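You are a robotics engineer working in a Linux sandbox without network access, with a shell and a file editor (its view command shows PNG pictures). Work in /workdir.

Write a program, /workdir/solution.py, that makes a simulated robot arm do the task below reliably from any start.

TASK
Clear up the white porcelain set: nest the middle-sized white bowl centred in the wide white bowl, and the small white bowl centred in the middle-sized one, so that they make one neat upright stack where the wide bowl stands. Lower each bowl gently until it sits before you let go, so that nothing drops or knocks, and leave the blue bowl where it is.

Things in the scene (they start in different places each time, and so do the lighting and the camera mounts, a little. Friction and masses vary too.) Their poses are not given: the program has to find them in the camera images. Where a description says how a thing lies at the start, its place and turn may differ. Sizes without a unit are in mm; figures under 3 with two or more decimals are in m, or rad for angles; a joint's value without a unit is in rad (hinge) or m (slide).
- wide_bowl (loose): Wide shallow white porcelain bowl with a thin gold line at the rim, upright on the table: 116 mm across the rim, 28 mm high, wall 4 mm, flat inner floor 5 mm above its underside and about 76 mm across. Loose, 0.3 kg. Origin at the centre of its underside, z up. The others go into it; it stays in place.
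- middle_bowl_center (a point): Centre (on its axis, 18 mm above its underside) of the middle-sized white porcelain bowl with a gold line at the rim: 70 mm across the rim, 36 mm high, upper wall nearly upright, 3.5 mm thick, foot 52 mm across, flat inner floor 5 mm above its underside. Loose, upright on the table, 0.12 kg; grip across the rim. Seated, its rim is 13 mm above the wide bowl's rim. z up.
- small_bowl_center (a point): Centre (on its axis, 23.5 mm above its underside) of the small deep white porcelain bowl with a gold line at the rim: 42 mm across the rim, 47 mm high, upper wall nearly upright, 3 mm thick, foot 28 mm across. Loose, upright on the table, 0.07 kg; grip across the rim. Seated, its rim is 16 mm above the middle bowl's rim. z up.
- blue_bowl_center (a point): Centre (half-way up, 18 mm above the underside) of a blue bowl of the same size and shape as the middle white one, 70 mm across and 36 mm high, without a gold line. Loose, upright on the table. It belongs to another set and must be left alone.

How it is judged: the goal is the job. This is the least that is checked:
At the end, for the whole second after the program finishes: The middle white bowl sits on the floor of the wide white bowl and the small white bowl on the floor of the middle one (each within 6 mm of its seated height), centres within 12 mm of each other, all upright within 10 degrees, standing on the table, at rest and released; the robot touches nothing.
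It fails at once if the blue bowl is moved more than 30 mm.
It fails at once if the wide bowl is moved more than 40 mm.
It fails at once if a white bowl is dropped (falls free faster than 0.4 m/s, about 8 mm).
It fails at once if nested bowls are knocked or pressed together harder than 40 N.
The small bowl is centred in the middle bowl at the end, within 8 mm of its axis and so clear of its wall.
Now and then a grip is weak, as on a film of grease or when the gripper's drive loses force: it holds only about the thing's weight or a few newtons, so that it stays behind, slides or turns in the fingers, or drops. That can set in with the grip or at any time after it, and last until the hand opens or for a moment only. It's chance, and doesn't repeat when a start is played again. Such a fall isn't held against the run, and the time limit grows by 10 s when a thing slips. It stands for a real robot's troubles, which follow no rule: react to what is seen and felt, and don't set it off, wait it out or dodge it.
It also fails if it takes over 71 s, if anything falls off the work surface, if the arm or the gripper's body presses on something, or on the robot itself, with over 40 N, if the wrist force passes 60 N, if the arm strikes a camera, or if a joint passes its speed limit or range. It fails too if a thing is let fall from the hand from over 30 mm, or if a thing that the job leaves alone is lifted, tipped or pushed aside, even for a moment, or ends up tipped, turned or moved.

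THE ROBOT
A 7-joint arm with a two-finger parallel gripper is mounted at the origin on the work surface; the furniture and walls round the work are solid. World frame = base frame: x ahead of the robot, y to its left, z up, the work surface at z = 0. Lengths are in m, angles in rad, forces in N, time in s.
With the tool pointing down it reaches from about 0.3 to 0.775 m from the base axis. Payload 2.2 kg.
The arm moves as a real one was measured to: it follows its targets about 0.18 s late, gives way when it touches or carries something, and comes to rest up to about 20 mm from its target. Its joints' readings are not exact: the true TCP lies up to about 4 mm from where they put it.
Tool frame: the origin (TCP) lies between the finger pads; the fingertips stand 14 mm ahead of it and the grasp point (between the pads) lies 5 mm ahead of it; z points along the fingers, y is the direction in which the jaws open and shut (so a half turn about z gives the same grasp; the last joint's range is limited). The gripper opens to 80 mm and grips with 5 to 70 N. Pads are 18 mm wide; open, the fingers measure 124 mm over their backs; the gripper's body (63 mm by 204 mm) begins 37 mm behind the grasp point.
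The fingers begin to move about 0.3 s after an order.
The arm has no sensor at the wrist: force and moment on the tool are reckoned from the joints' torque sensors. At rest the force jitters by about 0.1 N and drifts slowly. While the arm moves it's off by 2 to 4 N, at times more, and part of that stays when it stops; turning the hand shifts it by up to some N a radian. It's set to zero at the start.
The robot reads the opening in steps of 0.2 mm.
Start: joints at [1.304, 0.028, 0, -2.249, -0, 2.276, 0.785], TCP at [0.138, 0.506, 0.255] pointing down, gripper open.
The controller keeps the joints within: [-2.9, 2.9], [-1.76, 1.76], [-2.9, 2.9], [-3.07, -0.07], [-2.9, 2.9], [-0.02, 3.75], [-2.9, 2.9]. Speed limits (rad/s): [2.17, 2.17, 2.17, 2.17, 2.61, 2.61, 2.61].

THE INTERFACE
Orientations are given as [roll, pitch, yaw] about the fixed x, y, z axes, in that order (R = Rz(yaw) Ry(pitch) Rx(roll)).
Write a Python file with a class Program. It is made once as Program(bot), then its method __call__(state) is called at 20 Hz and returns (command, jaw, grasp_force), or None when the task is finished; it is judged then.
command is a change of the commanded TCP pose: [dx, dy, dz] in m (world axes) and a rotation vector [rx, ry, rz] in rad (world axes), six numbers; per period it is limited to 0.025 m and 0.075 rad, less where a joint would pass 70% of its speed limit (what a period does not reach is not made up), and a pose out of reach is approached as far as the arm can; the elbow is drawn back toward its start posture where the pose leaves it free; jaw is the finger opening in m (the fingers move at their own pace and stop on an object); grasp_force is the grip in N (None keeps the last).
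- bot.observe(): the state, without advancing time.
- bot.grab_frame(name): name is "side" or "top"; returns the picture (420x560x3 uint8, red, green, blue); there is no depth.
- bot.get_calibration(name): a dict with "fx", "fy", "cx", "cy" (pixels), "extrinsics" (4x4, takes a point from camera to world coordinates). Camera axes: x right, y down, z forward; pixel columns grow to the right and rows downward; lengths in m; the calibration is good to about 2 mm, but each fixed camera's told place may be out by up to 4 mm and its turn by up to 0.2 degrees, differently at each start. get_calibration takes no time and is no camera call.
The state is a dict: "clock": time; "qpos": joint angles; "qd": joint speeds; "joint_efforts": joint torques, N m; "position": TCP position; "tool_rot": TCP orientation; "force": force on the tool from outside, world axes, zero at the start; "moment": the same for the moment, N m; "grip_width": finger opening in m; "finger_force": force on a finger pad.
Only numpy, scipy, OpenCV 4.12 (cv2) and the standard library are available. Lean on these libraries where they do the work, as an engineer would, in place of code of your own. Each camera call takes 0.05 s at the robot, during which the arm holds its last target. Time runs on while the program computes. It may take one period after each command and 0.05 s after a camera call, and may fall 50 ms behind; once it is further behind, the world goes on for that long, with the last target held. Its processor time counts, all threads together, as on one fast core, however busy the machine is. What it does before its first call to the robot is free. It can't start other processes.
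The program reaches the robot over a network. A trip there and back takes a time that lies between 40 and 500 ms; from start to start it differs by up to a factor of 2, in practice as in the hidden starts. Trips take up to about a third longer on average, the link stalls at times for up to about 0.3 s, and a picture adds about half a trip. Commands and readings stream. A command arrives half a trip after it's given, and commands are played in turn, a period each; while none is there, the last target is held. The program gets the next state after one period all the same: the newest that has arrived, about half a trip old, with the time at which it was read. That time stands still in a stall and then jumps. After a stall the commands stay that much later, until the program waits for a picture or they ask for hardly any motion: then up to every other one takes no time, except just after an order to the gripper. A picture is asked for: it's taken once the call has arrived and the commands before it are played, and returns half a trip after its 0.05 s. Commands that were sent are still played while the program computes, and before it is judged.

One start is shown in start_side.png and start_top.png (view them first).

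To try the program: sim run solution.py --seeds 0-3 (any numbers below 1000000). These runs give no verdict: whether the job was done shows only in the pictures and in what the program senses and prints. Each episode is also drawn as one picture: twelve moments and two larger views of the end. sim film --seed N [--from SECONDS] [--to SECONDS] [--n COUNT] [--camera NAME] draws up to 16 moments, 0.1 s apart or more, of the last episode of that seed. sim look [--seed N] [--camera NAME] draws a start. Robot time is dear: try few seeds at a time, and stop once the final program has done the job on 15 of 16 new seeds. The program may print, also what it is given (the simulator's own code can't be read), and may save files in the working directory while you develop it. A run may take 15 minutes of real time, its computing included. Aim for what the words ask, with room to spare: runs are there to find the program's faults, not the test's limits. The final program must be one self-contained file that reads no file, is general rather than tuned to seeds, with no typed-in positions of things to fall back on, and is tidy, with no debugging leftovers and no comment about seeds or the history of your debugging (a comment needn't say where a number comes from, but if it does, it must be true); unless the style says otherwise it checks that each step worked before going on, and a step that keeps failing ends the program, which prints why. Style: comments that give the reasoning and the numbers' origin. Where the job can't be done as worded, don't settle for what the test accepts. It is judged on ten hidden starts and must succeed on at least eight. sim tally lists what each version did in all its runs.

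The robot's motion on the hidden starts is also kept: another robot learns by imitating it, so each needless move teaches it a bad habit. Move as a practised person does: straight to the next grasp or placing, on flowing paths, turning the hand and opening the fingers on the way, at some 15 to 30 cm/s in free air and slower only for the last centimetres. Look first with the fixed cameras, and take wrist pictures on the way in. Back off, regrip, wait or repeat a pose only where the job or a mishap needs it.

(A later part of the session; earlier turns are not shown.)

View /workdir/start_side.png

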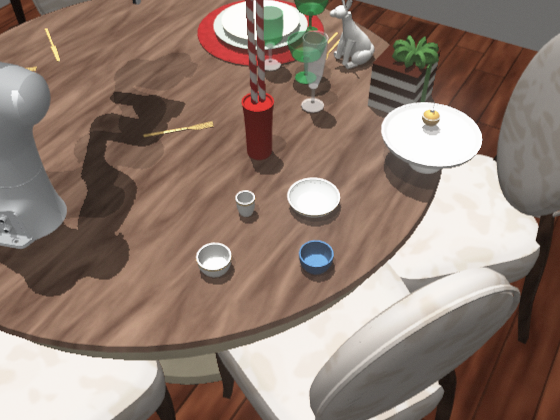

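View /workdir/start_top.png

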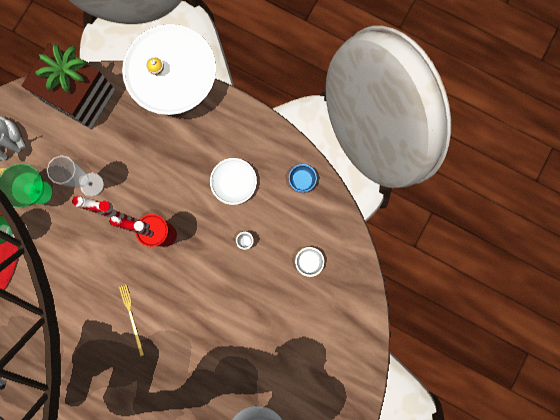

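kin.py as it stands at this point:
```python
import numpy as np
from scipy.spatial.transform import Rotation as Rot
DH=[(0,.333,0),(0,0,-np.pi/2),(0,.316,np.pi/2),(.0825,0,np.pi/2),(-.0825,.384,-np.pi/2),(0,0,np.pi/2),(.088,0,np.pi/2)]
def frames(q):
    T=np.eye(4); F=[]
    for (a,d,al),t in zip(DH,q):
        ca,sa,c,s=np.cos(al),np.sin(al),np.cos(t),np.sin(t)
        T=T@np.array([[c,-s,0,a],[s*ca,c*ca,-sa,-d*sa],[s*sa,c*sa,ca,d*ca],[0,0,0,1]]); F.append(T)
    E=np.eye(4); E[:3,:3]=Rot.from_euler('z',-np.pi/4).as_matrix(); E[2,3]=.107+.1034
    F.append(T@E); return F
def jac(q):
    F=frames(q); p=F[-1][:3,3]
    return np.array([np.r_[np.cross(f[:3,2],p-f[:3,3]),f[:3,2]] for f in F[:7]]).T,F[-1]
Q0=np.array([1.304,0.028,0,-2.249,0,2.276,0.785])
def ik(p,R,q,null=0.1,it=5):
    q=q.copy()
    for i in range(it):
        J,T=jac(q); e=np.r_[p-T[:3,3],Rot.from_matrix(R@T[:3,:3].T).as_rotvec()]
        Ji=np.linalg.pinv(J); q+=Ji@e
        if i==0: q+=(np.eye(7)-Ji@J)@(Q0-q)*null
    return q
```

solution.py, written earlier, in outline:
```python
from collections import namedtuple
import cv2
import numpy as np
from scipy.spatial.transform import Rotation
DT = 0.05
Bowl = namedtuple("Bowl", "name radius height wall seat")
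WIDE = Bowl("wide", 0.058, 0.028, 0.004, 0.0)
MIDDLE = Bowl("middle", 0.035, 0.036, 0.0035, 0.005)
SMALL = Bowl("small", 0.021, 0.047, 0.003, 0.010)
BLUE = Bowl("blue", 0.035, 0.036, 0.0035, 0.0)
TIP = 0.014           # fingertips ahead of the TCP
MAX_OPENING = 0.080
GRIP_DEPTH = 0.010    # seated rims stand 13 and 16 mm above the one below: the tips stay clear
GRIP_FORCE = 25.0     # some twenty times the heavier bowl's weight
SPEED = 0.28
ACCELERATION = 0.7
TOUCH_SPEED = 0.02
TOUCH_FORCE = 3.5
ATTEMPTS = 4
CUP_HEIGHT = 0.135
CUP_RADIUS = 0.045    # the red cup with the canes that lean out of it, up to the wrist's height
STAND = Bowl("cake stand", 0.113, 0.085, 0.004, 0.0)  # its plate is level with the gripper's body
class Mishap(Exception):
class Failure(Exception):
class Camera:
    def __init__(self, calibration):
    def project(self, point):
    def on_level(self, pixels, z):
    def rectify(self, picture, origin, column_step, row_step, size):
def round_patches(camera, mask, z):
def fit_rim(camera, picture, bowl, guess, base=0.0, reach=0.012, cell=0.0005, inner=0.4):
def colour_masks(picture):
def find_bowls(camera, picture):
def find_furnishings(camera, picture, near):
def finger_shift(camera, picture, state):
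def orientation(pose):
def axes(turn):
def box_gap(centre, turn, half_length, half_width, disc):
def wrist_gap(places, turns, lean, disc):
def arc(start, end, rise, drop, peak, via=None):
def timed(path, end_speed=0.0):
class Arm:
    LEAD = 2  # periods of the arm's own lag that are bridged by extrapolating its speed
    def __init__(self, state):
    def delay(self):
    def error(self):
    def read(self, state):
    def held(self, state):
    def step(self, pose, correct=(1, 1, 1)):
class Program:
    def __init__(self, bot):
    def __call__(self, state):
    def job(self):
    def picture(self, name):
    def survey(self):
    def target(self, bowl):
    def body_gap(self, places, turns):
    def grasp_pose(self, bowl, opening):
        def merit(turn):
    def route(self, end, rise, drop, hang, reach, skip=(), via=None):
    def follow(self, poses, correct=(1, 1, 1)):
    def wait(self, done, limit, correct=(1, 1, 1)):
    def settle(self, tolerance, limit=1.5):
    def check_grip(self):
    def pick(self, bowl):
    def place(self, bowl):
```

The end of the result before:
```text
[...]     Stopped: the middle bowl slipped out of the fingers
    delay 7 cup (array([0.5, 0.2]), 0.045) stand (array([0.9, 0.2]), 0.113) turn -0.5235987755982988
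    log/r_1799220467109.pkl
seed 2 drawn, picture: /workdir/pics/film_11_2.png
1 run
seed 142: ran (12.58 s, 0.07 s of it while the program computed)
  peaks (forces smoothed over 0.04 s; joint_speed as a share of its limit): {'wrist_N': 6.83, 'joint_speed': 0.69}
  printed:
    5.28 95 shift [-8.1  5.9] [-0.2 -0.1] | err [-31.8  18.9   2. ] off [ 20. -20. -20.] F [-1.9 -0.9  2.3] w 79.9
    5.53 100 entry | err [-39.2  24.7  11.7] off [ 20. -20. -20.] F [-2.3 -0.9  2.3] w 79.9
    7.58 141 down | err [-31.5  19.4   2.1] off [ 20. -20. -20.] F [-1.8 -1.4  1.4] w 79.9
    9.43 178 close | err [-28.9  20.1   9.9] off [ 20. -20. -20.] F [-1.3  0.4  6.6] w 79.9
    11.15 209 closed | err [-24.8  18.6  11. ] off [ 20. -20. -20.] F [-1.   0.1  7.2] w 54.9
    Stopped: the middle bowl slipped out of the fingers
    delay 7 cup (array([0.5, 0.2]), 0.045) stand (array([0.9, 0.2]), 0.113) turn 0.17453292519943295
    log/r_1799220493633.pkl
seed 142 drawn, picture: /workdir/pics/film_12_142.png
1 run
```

```bash
cd /workdir; cat > a6.py <<'E'
import pickle,glob,sys
from kin import *
from solution import orientation
np.set_printoptions(precision=2,suppress=True,linewidth=200)
d=pickle.load(open(sorted(glob.glob('log/r_*'))[-2],'rb'))
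q=Q0.copy()
for i,(st,p,o,j) in enumerate(d['L'][:100]):
    R=orientation(p).as_matrix()
    qn=ik(p[:3]+o+R[:,2]*.0048,R,q,0.02); v=(qn-q)/.05; q=qn
    if i%4==0: print(i,p,o*1e3//1,'q',q,'v',v,'| meas',st['qpos'],st['qd'])
E
python3 a6.py
```

```text
0 [ 0.14  0.51  0.25 -0.27  0.  ] [0. 0. 0.] q [ 1.3   0.03 -0.   -2.26  0.    2.28  0.78] v [-0.01  0.01 -0.01 -0.15  0.    0.18 -0.02] | meas [ 1.3   0.03  0.   -2.25 -0.    2.28  0.79] [ 0.  0.  0. -0.  0.  0.  0.]
4 [ 0.14  0.49  0.25 -0.26  0.01] [-1.  0.  0.] q [ 1.29 -0.02 -0.01 -2.32  0.    2.31  0.75] v [-0.09 -0.33 -0.09 -0.5  -0.    0.22 -0.22] | meas [ 1.3   0.03  0.   -2.25  0.    2.28  0.79] [-0. -0. -0. -0. -0.  0. -0.]
8 [ 0.16  0.44  0.24 -0.24  0.02] [ 0. -1.  1.] q [ 1.27 -0.12 -0.04 -2.47 -0.    2.37  0.68] v [-0.16 -0.6  -0.2  -0.8  -0.03  0.3  -0.44] | meas [ 1.3   0.03 -0.   -2.26  0.    2.28  0.79] [-0.01 -0.03 -0.06 -0.17 -0.    0.12 -0.01]
12 [ 0.18  0.39  0.23 -0.22  0.04] [-1. -1.  5.] q [ 1.23 -0.23 -0.09 -2.61 -0.02  2.42  0.59] v [-0.2  -0.57 -0.27 -0.7  -0.1   0.24 -0.49] | meas [ 1.29 -0.   -0.02 -2.33  0.    2.32  0.75] [-0.14 -0.34 -0.14 -0.57 -0.    0.27 -0.34]
16 [ 0.2   0.34  0.22 -0.2   0.07] [-1.  0.  8.] q [ 1.18 -0.34 -0.16 -2.74 -0.05  2.47  0.48] v [-0.26 -0.48 -0.36 -0.61 -0.18  0.25 -0.56] | meas [ 1.25 -0.1  -0.06 -2.47 -0.    2.38  0.66] [-0.23 -0.58 -0.23 -0.74 -0.02  0.25 -0.51]
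20 [ 0.22  0.29  0.21 -0.18  0.09] [-1.  0.  7.] q [ 1.12 -0.42 -0.24 -2.85 -0.09  2.52  0.36] v [-0.34 -0.35 -0.46 -0.49 -0.25  0.26 -0.66] | meas [ 1.21 -0.21 -0.11 -2.61 -0.01  2.42  0.56] [-0.27 -0.58 -0.27 -0.7  -0.11  0.24 -0.54]
24 [ 0.25  0.24  0.2  -0.15  0.12] [-1.  0.  6.] q [ 1.05 -0.46 -0.34 -2.93 -0.15  2.57  0.21] v [-0.39 -0.17 -0.57 -0.31 -0.27  0.24 -0.79] | meas [ 1.14 -0.32 -0.17 -2.75 -0.04  2.48  0.44] [-0.34 -0.43 -0.35 -0.59 -0.17  0.28 -0.64]
28 [ 0.27  0.2   0.18 -0.12  0.14] [-1.  0.  6.] q [ 0.98 -0.47 -0.47 -2.97 -0.19  2.63  0.03] v [-0.3   0.09 -0.71 -0.1  -0.18  0.27 -0.95] | meas [ 1.07 -0.39 -0.26 -2.85 -0.08  2.53  0.3 ] [-0.39 -0.27 -0.48 -0.43 -0.23  0.27 -0.75]
32 [ 0.31  0.15  0.17 -0.09  0.17] [-2.  0.  6.] q [ 0.96 -0.42 -0.64 -2.95 -0.19  2.68 -0.18] v [ 0.06  0.36 -0.92  0.15  0.12  0.3  -1.14] | meas [ 0.99 -0.42 -0.37 -2.92 -0.13  2.58  0.14] [-0.35 -0.09 -0.62 -0.24 -0.2   0.27 -0.89]
36 [ 0.34  0.12  0.15 -0.05  0.21] [-2.  0.  5.] q [ 1.05 -0.32 -0.87 -2.89 -0.09  2.74 -0.45] v [ 0.82  0.58 -1.34  0.4   0.79  0.25 -1.49] | meas [ 0.94 -0.43 -0.51 -2.95 -0.15  2.64 -0.06] [-0.14  0.01 -0.8  -0.06 -0.01  0.24 -1.05]
40 [ 0.38  0.09  0.13 -0.01  0.25] [-2.  0.  4.] q [ 1.42 -0.17 -1.28 -2.77  0.23  2.76 -0.84] v [ 2.78  0.91 -2.77  0.74  2.33 -0.09 -2.42] | meas [ 0.94 -0.4  -0.68 -2.95 -0.15  2.69 -0.27] [ 0.2   0.25 -1.05  0.07  0.29  0.32 -1.28]
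44 [0.43 0.07 0.11 0.03 0.29] [-1.  0.  3.] q [ 2.13 -0.26 -2.07 -2.63  0.16  2.76 -0.91] v [ 0.75 -1.27 -1.33  0.67 -2.06  0.1   0.99] | meas [ 1.09 -0.32 -0.95 -2.89  0.03  2.74 -0.6 ] [ 1.21  0.54 -1.48  0.43  1.31  0.11 -1.67]
48 [0.47 0.07 0.09 0.06 0.32] [-1.  0.  2.] q [ 2.23 -0.44 -2.21 -2.5  -0.07  2.74 -0.81] v [ 0.33 -0.76 -0.47  0.61 -0.89 -0.12  0.4 ] | meas [ 1.33 -0.2  -1.19 -2.81  0.32  2.74 -0.89] [ 0.79  0.73 -0.59  0.38  1.69 -0.08 -1.45]
52 [0.49 0.07 0.08 0.08 0.34] [ 1. -1.  0.] q [ 2.26 -0.56 -2.26 -2.4  -0.21  2.72 -0.74] v [ 0.13 -0.53 -0.16  0.42 -0.6  -0.1   0.3 ] | meas [ 1.4  -0.01 -1.22 -2.72  0.69  2.66 -1.19] [-0.29  1.07  0.42  0.55  1.68 -0.63 -1.39]
56 [0.5  0.07 0.07 0.09 0.35] [ 3. -1. -5.] q [ 2.28 -0.65 -2.28 -2.34 -0.32  2.71 -0.68] v [-0.   -0.32 -0.07  0.14 -0.49  0.03  0.29] | meas [ 1.25  0.19 -1.06 -2.59  0.9   2.54 -1.37] [-0.87  0.83  0.89  0.59  0.57 -0.43 -0.47]
60 [0.5  0.07 0.07 0.09 0.35] [  8.  -2. -10.] q [ 2.26 -0.69 -2.28 -2.32 -0.4   2.7  -0.63] v [-0.08 -0.22  0.05  0.15 -0.37 -0.09  0.24] | meas [ 1.1   0.31 -0.91 -2.51  0.97  2.49 -1.43] [-0.64  0.44  0.66  0.31  0.2  -0.08 -0.18]
64 [0.5  0.07 0.07 0.09 0.35] [ 20.  -4. -12.] q [ 2.25 -0.74 -2.27 -2.27 -0.46  2.67 -0.59] v [-0.08 -0.23  0.07  0.21 -0.32 -0.15  0.18] | meas [ 1.    0.36 -0.8  -2.47  0.99  2.49 -1.45] [-0.44  0.13  0.42  0.12  0.    0.   -0.03]
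68 [0.5  0.07 0.07 0.09 0.35] [ 20.  -6. -17.] q [ 2.23 -0.78 -2.26 -2.26 -0.53  2.66 -0.55] v [-0.09 -0.18  0.03  0.05 -0.33 -0.03  0.19] | meas [ 0.91  0.37 -0.73 -2.44  0.99  2.49 -1.45] [-0.41  0.03  0.34  0.16  0.    0.   -0.  ]
72 [0.5  0.07 0.07 0.09 0.35] [ 20.  -7. -20.] q [ 2.2  -0.81 -2.24 -2.25 -0.59  2.65 -0.52] v [-0.14 -0.13  0.1   0.03 -0.26 -0.08  0.15] | meas [ 0.84  0.38 -0.67 -2.42  0.98  2.49 -1.46] [-0.37  0.01  0.32  0.06 -0.04  0.03 -0.01]
76 [0.5  0.07 0.07 0.09 0.35] [ 20. -10. -20.] q [ 2.17 -0.83 -2.22 -2.25 -0.64  2.63 -0.49] v [-0.13 -0.12  0.1   0.02 -0.23 -0.08  0.14] | meas [ 0.77  0.38 -0.6  -2.42  0.97  2.51 -1.46] [-0.3  -0.    0.3   0.   -0.07  0.1  -0.  ]
80 [0.5  0.07 0.07 0.09 0.35] [ 20. -11. -20.] q [ 2.15 -0.85 -2.2  -2.24 -0.68  2.61 -0.47] v [-0.11 -0.11  0.09  0.02 -0.2  -0.08  0.13] | meas [ 0.71  0.38 -0.54 -2.41  0.95  2.53 -1.46] [-0.28  0.    0.24  0.01 -0.12  0.07 -0.  ]
84 [0.5  0.07 0.07 0.09 0.35] [ 20. -11. -19.] q [ 2.13 -0.87 -2.19 -2.24 -0.71  2.6  -0.44] v [-0.1  -0.09  0.1   0.01 -0.17 -0.08  0.12] | meas [ 0.66  0.38 -0.5  -2.41  0.93  2.54 -1.46] [-0.26  0.    0.23  0.01 -0.11  0.06 -0.  ]
88 [0.5  0.07 0.07 0.09 0.35] [ 20. -10. -17.] q [ 2.11 -0.89 -2.16 -2.24 -0.75  2.58 -0.42] v [-0.1  -0.08  0.1   0.01 -0.14 -0.09  0.1 ] | meas [ 0.61  0.38 -0.45 -2.41  0.91  2.55 -1.46] [-0.22 -0.01  0.22  0.01 -0.1   0.06 -0.  ]
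92 [0.5  0.07 0.06 0.09 0.35] [ 20. -10. -16.] q [ 2.09 -0.91 -2.16 -2.23 -0.78  2.57 -0.41] v [-0.07 -0.17 -0.08  0.04 -0.23  0.    0.02] | meas [ 0.54  0.36 -0.38 -2.41  0.86  2.57 -1.43] [-0.09 -0.04  0.08 -0.   -0.04  0.01  0.03]
96 [0.5  0.07 0.06 0.09 0.35] [ 20. -11. -16.] q [ 2.08 -0.94 -2.16 -2.23 -0.82  2.56 -0.4 ] v [-0.07 -0.09  0.06  0.02 -0.13 -0.06  0.07] | meas [ 0.52  0.36 -0.37 -2.41  0.86  2.57 -1.43] [-0.19  0.    0.17 -0.   -0.    0.06 -0.  ]
```

```bash
cd /workdir; cat > a7.py <<'E'
import pickle,glob,sys
from kin import *
import solution as S
np.set_printoptions(precision=2,suppress=True,linewidth=200)
LIM=np.array([2.17]*4+[2.61]*3)*.7*.05
def sim(P,Rs,k,w,lam=0,q=Q0):
    q=q.copy(); Q=[]; sat=[]
    for p,R in zip(P,Rs):
        q0=q.copy(); p=p+R[:,2]*.0048
        for i in range(2):
            J,T=jac(q); e=np.r_[p-T[:3,3],Rot.from_matrix(R@T[:3,:3].T).as_rotvec()]
            Ji=np.linalg.pinv(J); q=q+Ji@e
            if i==0: q=q+(np.eye(7)-Ji@J)@(w*(Q0-q))*k
        Q.append(q); sat.append((abs(q-q0)/LIM).max())
    return np.array(Q),np.array(sat)
if __name__=='__main__':
  for f in sorted(glob.glob('log/e1_*')):
    d=pickle.load(open(f,'rb')); L=d['log']
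    P=[l[1] for l in L]; Rs=[Rot.from_euler('xyz',[np.pi,0,l[2]]).as_matrix() for l in L]; M=np.array([l[0]['qpos'] for l in L])
    for w in ([0,0,1,0,0,0,0],[0,1,1,1,1,1,0],[0,0,1,0,1,0,0],[0,1,1,1,1,1,1]):
        for k in (.02,.025,.03,.04,.05):
            Q,sat=sim(P,Rs,k,np.array(w)); print(w,k,np.sqrt(((Q[:-7]-M[7:])**2).mean(0))*10,sat.max().round(2))
E
python3 a7.py
```

```text
[0, 0, 1, 0, 0, 0, 0] 0.02 [1.53 0.42 1.45 0.36 1.   0.2  0.77] 1.04
[0, 0, 1, 0, 0, 0, 0] 0.025 [1.   0.41 0.97 0.36 0.62 0.18 0.52] 0.96
[0, 0, 1, 0, 0, 0, 0] 0.03 [0.67 0.41 0.66 0.35 0.37 0.18 0.38] 0.88
[0, 0, 1, 0, 0, 0, 0] 0.04 [0.68 0.42 0.63 0.35 0.35 0.18 0.37] 0.77
[0, 0, 1, 0, 0, 0, 0] 0.05 [1.03 0.42 0.92 0.34 0.6  0.18 0.51] 0.69
[0, 1, 1, 1, 1, 1, 0] 0.02 [0.64 0.41 0.63 0.35 0.36 0.18 0.38] 0.89
[0, 1, 1, 1, 1, 1, 0] 0.025 [0.57 0.42 0.54 0.35 0.29 0.18 0.35] 0.81
[0, 1, 1, 1, 1, 1, 0] 0.03 [0.79 0.42 0.71 0.34 0.44 0.18 0.43] 0.73
[0, 1, 1, 1, 1, 1, 0] 0.04 [1.25 0.43 1.12 0.34 0.76 0.19 0.62] 0.65
[0, 1, 1, 1, 1, 1, 0] 0.05 [1.6  0.44 1.44 0.34 0.98 0.2  0.77] 0.6
[0, 0, 1, 0, 1, 0, 0] 0.02 [0.61 0.41 0.6  0.35 0.34 0.18 0.37] 0.91
[0, 0, 1, 0, 1, 0, 0] 0.025 [0.56 0.42 0.52 0.35 0.28 0.18 0.34] 0.82
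[0, 0, 1, 0, 1, 0, 0] 0.03 [0.78 0.42 0.7  0.34 0.45 0.18 0.43] 0.74
[0, 0, 1, 0, 1, 0, 0] 0.04 [1.25 0.43 1.12 0.34 0.76 0.19 0.62] 0.65
[0, 0, 1, 0, 1, 0, 0] 0.05 [1.6  0.44 1.44 0.34 0.98 0.2  0.76] 0.61
[0, 1, 1, 1, 1, 1, 1] 0.02 [3.67 0.48 3.29 0.37 2.43 0.24 1.72] 1.17
[0, 1, 1, 1, 1, 1, 1] 0.025 [4.29 0.5  3.84 0.37 2.86 0.27 2.03] 1.09
[0, 1, 1, 1, 1, 1, 1] 0.03 [4.73 0.51 4.23 0.37 3.17 0.28 2.26] 1.03
[0, 1, 1, 1, 1, 1, 1] 0.04 [5.31 0.53 4.75 0.37 3.59 0.31 2.56] 0.93
[0, 1, 1, 1, 1, 1, 1] 0.05 [5.66 0.53 5.06 0.37 3.84 0.32 2.74] 0.86
[0, 0, 1, 0, 0, 0, 0] 0.02 [1.19 0.23 1.13 0.24 0.87 0.18 0.57] 0.67
[0, 0, 1, 0, 0, 0, 0] 0.025 [0.78 0.24 0.75 0.24 0.54 0.17 0.35] 0.67
[0, 0, 1, 0, 0, 0, 0] 0.03 [0.48 0.24 0.48 0.24 0.3  0.16 0.2 ] 0.67
[0, 0, 1, 0, 0, 0, 0] 0.04 [0.32 0.25 0.33 0.23 0.17 0.15 0.19] 0.67
[0, 0, 1, 0, 0, 0, 0] 0.05 [0.56 0.26 0.54 0.23 0.38 0.15 0.33] 0.67
[0, 1, 1, 1, 1, 1, 0] 0.02 [0.44 0.24 0.44 0.24 0.26 0.16 0.19] 0.67
[0, 1, 1, 1, 1, 1, 0] 0.025 [0.23 0.25 0.27 0.24 0.11 0.15 0.16] 0.67
[0, 1, 1, 1, 1, 1, 0] 0.03 [0.36 0.25 0.37 0.23 0.25 0.15 0.25] 0.67
[0, 1, 1, 1, 1, 1, 0] 0.04 [0.72 0.26 0.68 0.23 0.51 0.15 0.42] 0.67
[0, 1, 1, 1, 1, 1, 0] 0.05 [0.98 0.26 0.93 0.23 0.68 0.15 0.53] 0.67
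[0, 0, 1, 0, 1, 0, 0] 0.02 [0.44 0.24 0.44 0.24 0.27 0.16 0.2 ] 0.67
[0, 0, 1, 0, 1, 0, 0] 0.025 [0.22 0.25 0.25 0.24 0.11 0.15 0.16] 0.67
[0, 0, 1, 0, 1, 0, 0] 0.03 [0.35 0.25 0.35 0.23 0.24 0.15 0.25] 0.67
[0, 0, 1, 0, 1, 0, 0] 0.04 [0.71 0.26 0.67 0.23 0.5  0.15 0.41] 0.67
[0, 0, 1, 0, 1, 0, 0] 0.05 [0.97 0.26 0.91 0.23 0.68 0.15 0.53] 0.67
[0, 1, 1, 1, 1, 1, 1] 0.02 [2.64 0.26 2.55 0.24 2.24 0.23 1.55] 0.71
[0, 1, 1, 1, 1, 1, 1] 0.025 [3.08 0.27 2.93 0.24 2.56 0.25 1.79] 0.68
[0, 1, 1, 1, 1, 1, 1] 0.03 [3.4  0.28 3.22 0.24 2.79 0.26 1.95] 0.67
[0, 1, 1, 1, 1, 1, 1] 0.04 [3.83 0.28 3.6  0.24 3.09 0.27 2.17] 0.67
[0, 1, 1, 1, 1, 1, 1] 0.05 [4.1  0.29 3.84 0.24 3.27 0.28 2.31] 0.67
```

```bash
cd /workdir; cat > geo.py <<'E'
from kin import *
SPH={4:[(0,.082,0,.05),(0,.04,0,.055),(0,.08,-.05,.042),(0,.072,-.1,.036),(0,.06,-.15,.04),(0,.02,-.2,.055),(0,0,-.25,.058)],
     5:[(0,0,.0,.055),(.045,0,.01,.05),(.088,.02,0,.05),(.088,-.03,0,.048)],
     6:[(0,0,.075,.046),(.045,.045,.08,.028)],
     7:[(0,y,z,.03) for y in (-.075,-.04,0,.04,.075) for z in (-.07,-.08)]}
def spheres(q):
    F=frames(q); return np.array([np.r_[F[k][:3,:3]@np.array(s[:3])+F[k][:3,3],s[3]] for k in SPH for s in SPH[k]])
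def seg(P,a,b):
    a,b=np.array(a),np.array(b); t=np.clip((P-a)@(b-a)/((b-a)@(b-a)),0,1); return np.linalg.norm(P-a-t[:,None]*(b-a),axis=1)
def clear(q):
    S=spheres(q); P=S[:,:3]; r=S[:,3]
    cane=min((seg(P,[.478,.221,.14],[.471,.178,.41])-r-.009).min(),(seg(P,[.492,.225,.14],[.506,.242,.41])-r-.009).min())
    cup=(np.hypot(np.maximum(np.hypot(P[:,0]-.488,P[:,1]-.221)-.036,0),np.maximum(P[:,2]-.135,0))-r).min()
    stand=(np.hypot(np.maximum(np.hypot(P[:,0]-.88,P[:,1]-.19)-.113,0),np.maximum(P[:,2]-.09,0))-r).min()
    return np.array([cane,cup,stand])
if __name__=='__main__':
    import pickle,glob,cv2,solution as S
    np.set_printoptions(precision=0,suppress=True,linewidth=200)
    ims=[]
    for f in sorted(glob.glob('log/e1_*')):
        d=pickle.load(open(f,'rb')); row=[]
        for n,im,o,i in (d['pics'][3],d['pics'][-1],d['pics'][5]):
            cam=S.Camera(d['cal'][n]); im=cv2.resize(im[...,::-1],None,fx=2,fy=2)
            for s in spheres(o['qpos']):
                u=cam.project(s[:3])*2+.5; r=2*s[3]*d['cal'][n]['fx']/(cam.matrix@(s[:3]-cam.place))[2]
                cv2.circle(im,tuple(int(x) for x in u),int(r),(0,255,0),1)
            row.append(im[200:840,200:840] if n=='top' else im[:640,250:890])
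        ims.append(np.hstack(row))
    cv2.imwrite('m.png',np.vstack(ims))
    for x,y in [(.43,.115),(.5,.08),(.53,.1),(.56,.095),(.58,.11),(.6,.125),(.63,.095),(.665,.134),(.7,.1),(.56,.05)]:
        out=[]
        for lean in (0,5,10,15,20):
            R=S.orientation([0,0,0,0,np.radians(lean)]).as_matrix(); q=np.array([.1,.3,0,-2.3,0,2.6,-.7]); c=[]
            for z in (.045,.1):
                for i in range(40):
                    J,T=jac(q); p=np.array([x,y,z])+R[:,2]*.0048; e=np.r_[p-T[:3,3],Rot.from_matrix(R@T[:3,:3].T).as_rotvec()]; Ji=np.linalg.pinv(J)
                    q=q+Ji@e+(np.eye(7)-Ji@J)@(np.array([0,1,1,1,1,1,0])*(Q0-q))*.2
                c.append(clear(q)[0])
            out.append((np.array(c)*1e3,round(float(q[2]),2),round(float(q[4]),2)))
        print(x,y,*out)
E
python3 geo.py
```

View /workdir/m.png

```text
0.43 0.115 (array([36., 28.]), 0.0, -0.0) (array([54., 45.]), 0.07, 0.2) (array([72., 62.]), 0.13, 0.42) (array([57., 44.]), 0.17, 0.62) (array([36., 30.]), 0.18, 0.8)
0.5 0.08 (array([34., 28.]), 0.0, -0.0) (array([28., 21.]), 0.07, 0.15) (array([24., 15.]), 0.14, 0.3) (array([23., 14.]), 0.2, 0.45) (array([28., 19.]), 0.24, 0.59)
0.53 0.1 (array([ 2., -5.]), 0.0, -0.0) (array([-2., -9.]), 0.07, 0.13) (array([ -2., -11.]), 0.14, 0.26) (array([ 1., -8.]), 0.2, 0.39) (array([10.,  1.]), 0.25, 0.52)
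0.56 0.095 (array([-14., -23.]), 0.0, -0.0) (array([-11., -19.]), 0.07, 0.11) (array([ -4., -12.]), 0.13, 0.23) (array([ 7., -1.]), 0.2, 0.35) (array([21., 14.]), 0.25, 0.46)
0.58 0.11 (array([-30., -38.]), 0.0, -0.0) (array([-22., -29.]), 0.06, 0.1) (array([-11., -18.]), 0.13, 0.21) (array([ 2., -5.]), 0.19, 0.32) (array([17., 10.]), 0.25, 0.43)
0.6 0.125 (array([-35., -41.]), 0.0, -0.0) (array([-26., -34.]), 0.06, 0.1) (array([-14., -23.]), 0.13, 0.19) (array([-0., -9.]), 0.19, 0.29) (array([15.,  6.]), 0.25, 0.39)
0.63 0.095 (array([-2., -9.]), 0.0, -0.0) (array([10.,  2.]), 0.06, 0.09) (array([23., 15.]), 0.12, 0.18) (array([38., 29.]), 0.18, 0.27) (array([54., 44.]), 0.23, 0.35)
0.665 0.134 (array([-21., -25.]), 0.0, -0.0) (array([ -9., -13.]), 0.05, 0.08) (array([5., 1.]), 0.11, 0.15) (array([19., 15.]), 0.17, 0.23) (array([35., 30.]), 0.22, 0.31)
0.7 0.1 (array([12.,  3.]), 0.0, -0.0) (array([25., 17.]), 0.05, 0.07) (array([39., 31.]), 0.1, 0.14) (array([54., 47.]), 0.16, 0.21) (array([70., 62.]), 0.21, 0.28)
0.56 0.05 (array([20., 11.]), -0.0, 0.0) (array([26., 17.]), 0.07, 0.12) (array([35., 27.]), 0.13, 0.23) (array([47., 39.]), 0.19, 0.35) (array([62., 54.]), 0.24, 0.45)
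```

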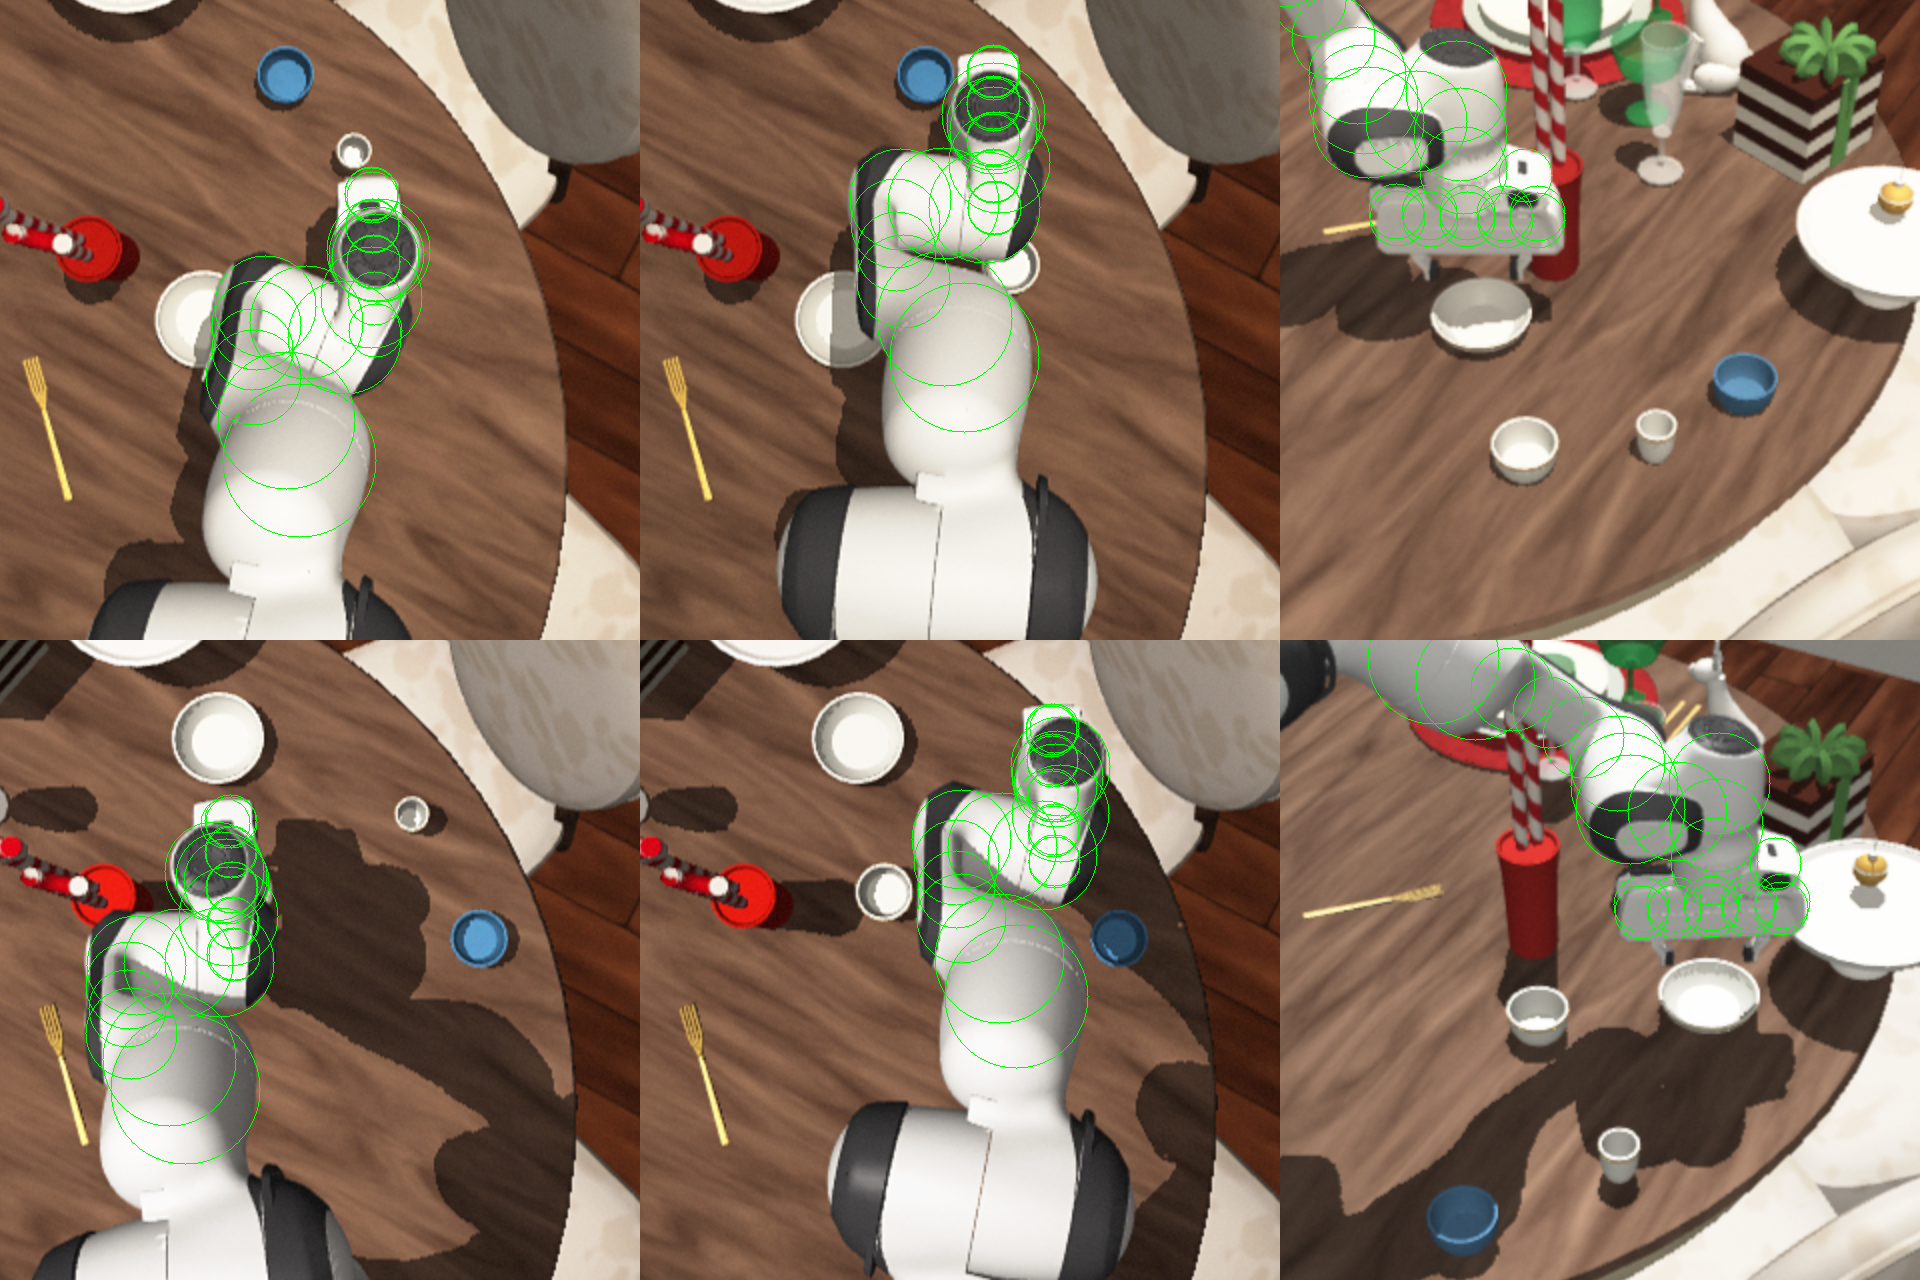

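```bash
cd /workdir; cat > a8.py <<'E'
from geo import *
import solution as S
np.set_printoptions(precision=0,suppress=True,linewidth=200)
W=np.array([0,1,1,1,1,1,0])
def solve(pose,q):
    R=S.orientation(pose).as_matrix()
    for i in range(25):
        J,T=jac(q); p=np.array(pose[:3])+R[:,2]*.0048; e=np.r_[p-T[:3,3],Rot.from_matrix(R@T[:3,:3].T).as_rotvec()]; Ji=np.linalg.pinv(J)
        q=q+Ji@e+(np.eye(7)-Ji@J)@(W*(Q0-q))*.3
    return q
for x,y in [(.53,.1),(.56,.095),(.58,.11),(.6,.125),(.665,.134)]:
    print(x,y)
    for lean in (-20,10,15,20,25):
        print('  ',lean,np.array([clear(solve([x,y,.09,np.radians(t),np.radians(lean)],np.array([.1,.3,0,-2.3,0,2.6,-.7])))[0] for t in range(-90,91,15)])*1e3)
E
python3 a8.py
```

```text
0.53 0.1
   -20 [-26. -38. -45. -55. -36. -23.  -6. -17. -26. -19.  -2.  10.  10.]
   10 [ 18.  13.  19.  10.   2.  -5. -10. -13. -16. -20. -24. -28. -32.]
   15 [ 14.  12.  22.  15.   1.  -5.  -7.  -7.  -8. -11. -16. -22. -31.]
   20 [ 11.  13.  26.  26.   1.  -1.   3.   6.   7.   5.  -2. -13. -26.]
   25 [  8.  14.  29.  48.   1.   9.  18.  24.  26.  21.  11.  -1. -16.]
0.56 0.095
   -20 [ -9. -21. -35. -49. -50. -47. -25.  -4.  -1.  -4.   5.  21.  28.]
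   10 [  8.   4.  -2.  -7. -11. -12. -11.  -9.  -9.  -9. -11. -16. -21.]
   15 [ 25.  18.   8.  -2.  -6.  -4.   0.   5.   7.   4.  -1.  -9. -18.]
   20 [31. 29. 22.  6. -1.  6. 15. 22. 23. 20. 14.  4. -9.]
   25 [27. 28. 36. 24.  7. 20. 33. 40. 41. 38. 28. 14. -3.]
0.58 0.11
   -20 [-13. -27. -42. -32. -38. -44. -46. -27.  -8.   1.   2.  13.  19.]
   10 [-14. -17. -22. -25. -25. -22. -17. -13. -13. -15. -18. -22. -27.]
   15 [  3.  -4. -12. -19. -19. -12.  -4.   0.   2.   1.  -2. -10. -20.]
   20 [ 17.  11.  -0. -12. -12.  -1.  12.  17.  20.  18.  10.  -0. -13.]
   25 [27. 25. 20.  2. -3. 14. 28. 35. 39. 34. 25. 13. -6.]
0.6 0.125
   -20 [-17. -32. -36. -29. -35. -51. -38. -45. -31. -14.  -3.   0.  -3.]
   10 [-36. -38. -39. -37. -30. -24. -21. -18. -15. -14. -19. -24. -30.]
   15 [-20. -25. -32. -33. -25. -14.  -8.  -2.   1.  -2.  -7. -13. -21.]
   20 [ -4. -11. -21. -28. -18.  -2.   7.  16.  17.  15.  10.  -2. -17.]
   25 [  7.   4.  -5. -17.  -9.  12.  25.  34.  35.  33.  21.   6. -13.]
0.665 0.134
   -20 [  8.  -4. -19. -30. -34. -30. -35. -38. -36. -47. -40. -38. -34.]
   10 [-30. -26. -21. -15.  -8.  -3.  -1.   0.  -0.  -2.  -6. -11. -16.]
   15 [-37. -30. -20. -10.  -0.   9.  14.  16.  16.  14.   9.   3.  -5.]
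   20 [-34. -31. -21.  -6.   9.  22.  29.  33.  33.  30.  25.  17.   8.]
   25 [-37. -32. -19.  -1.  21.  36.  46.  50.  50.  47.  41.  32.  14.]
```

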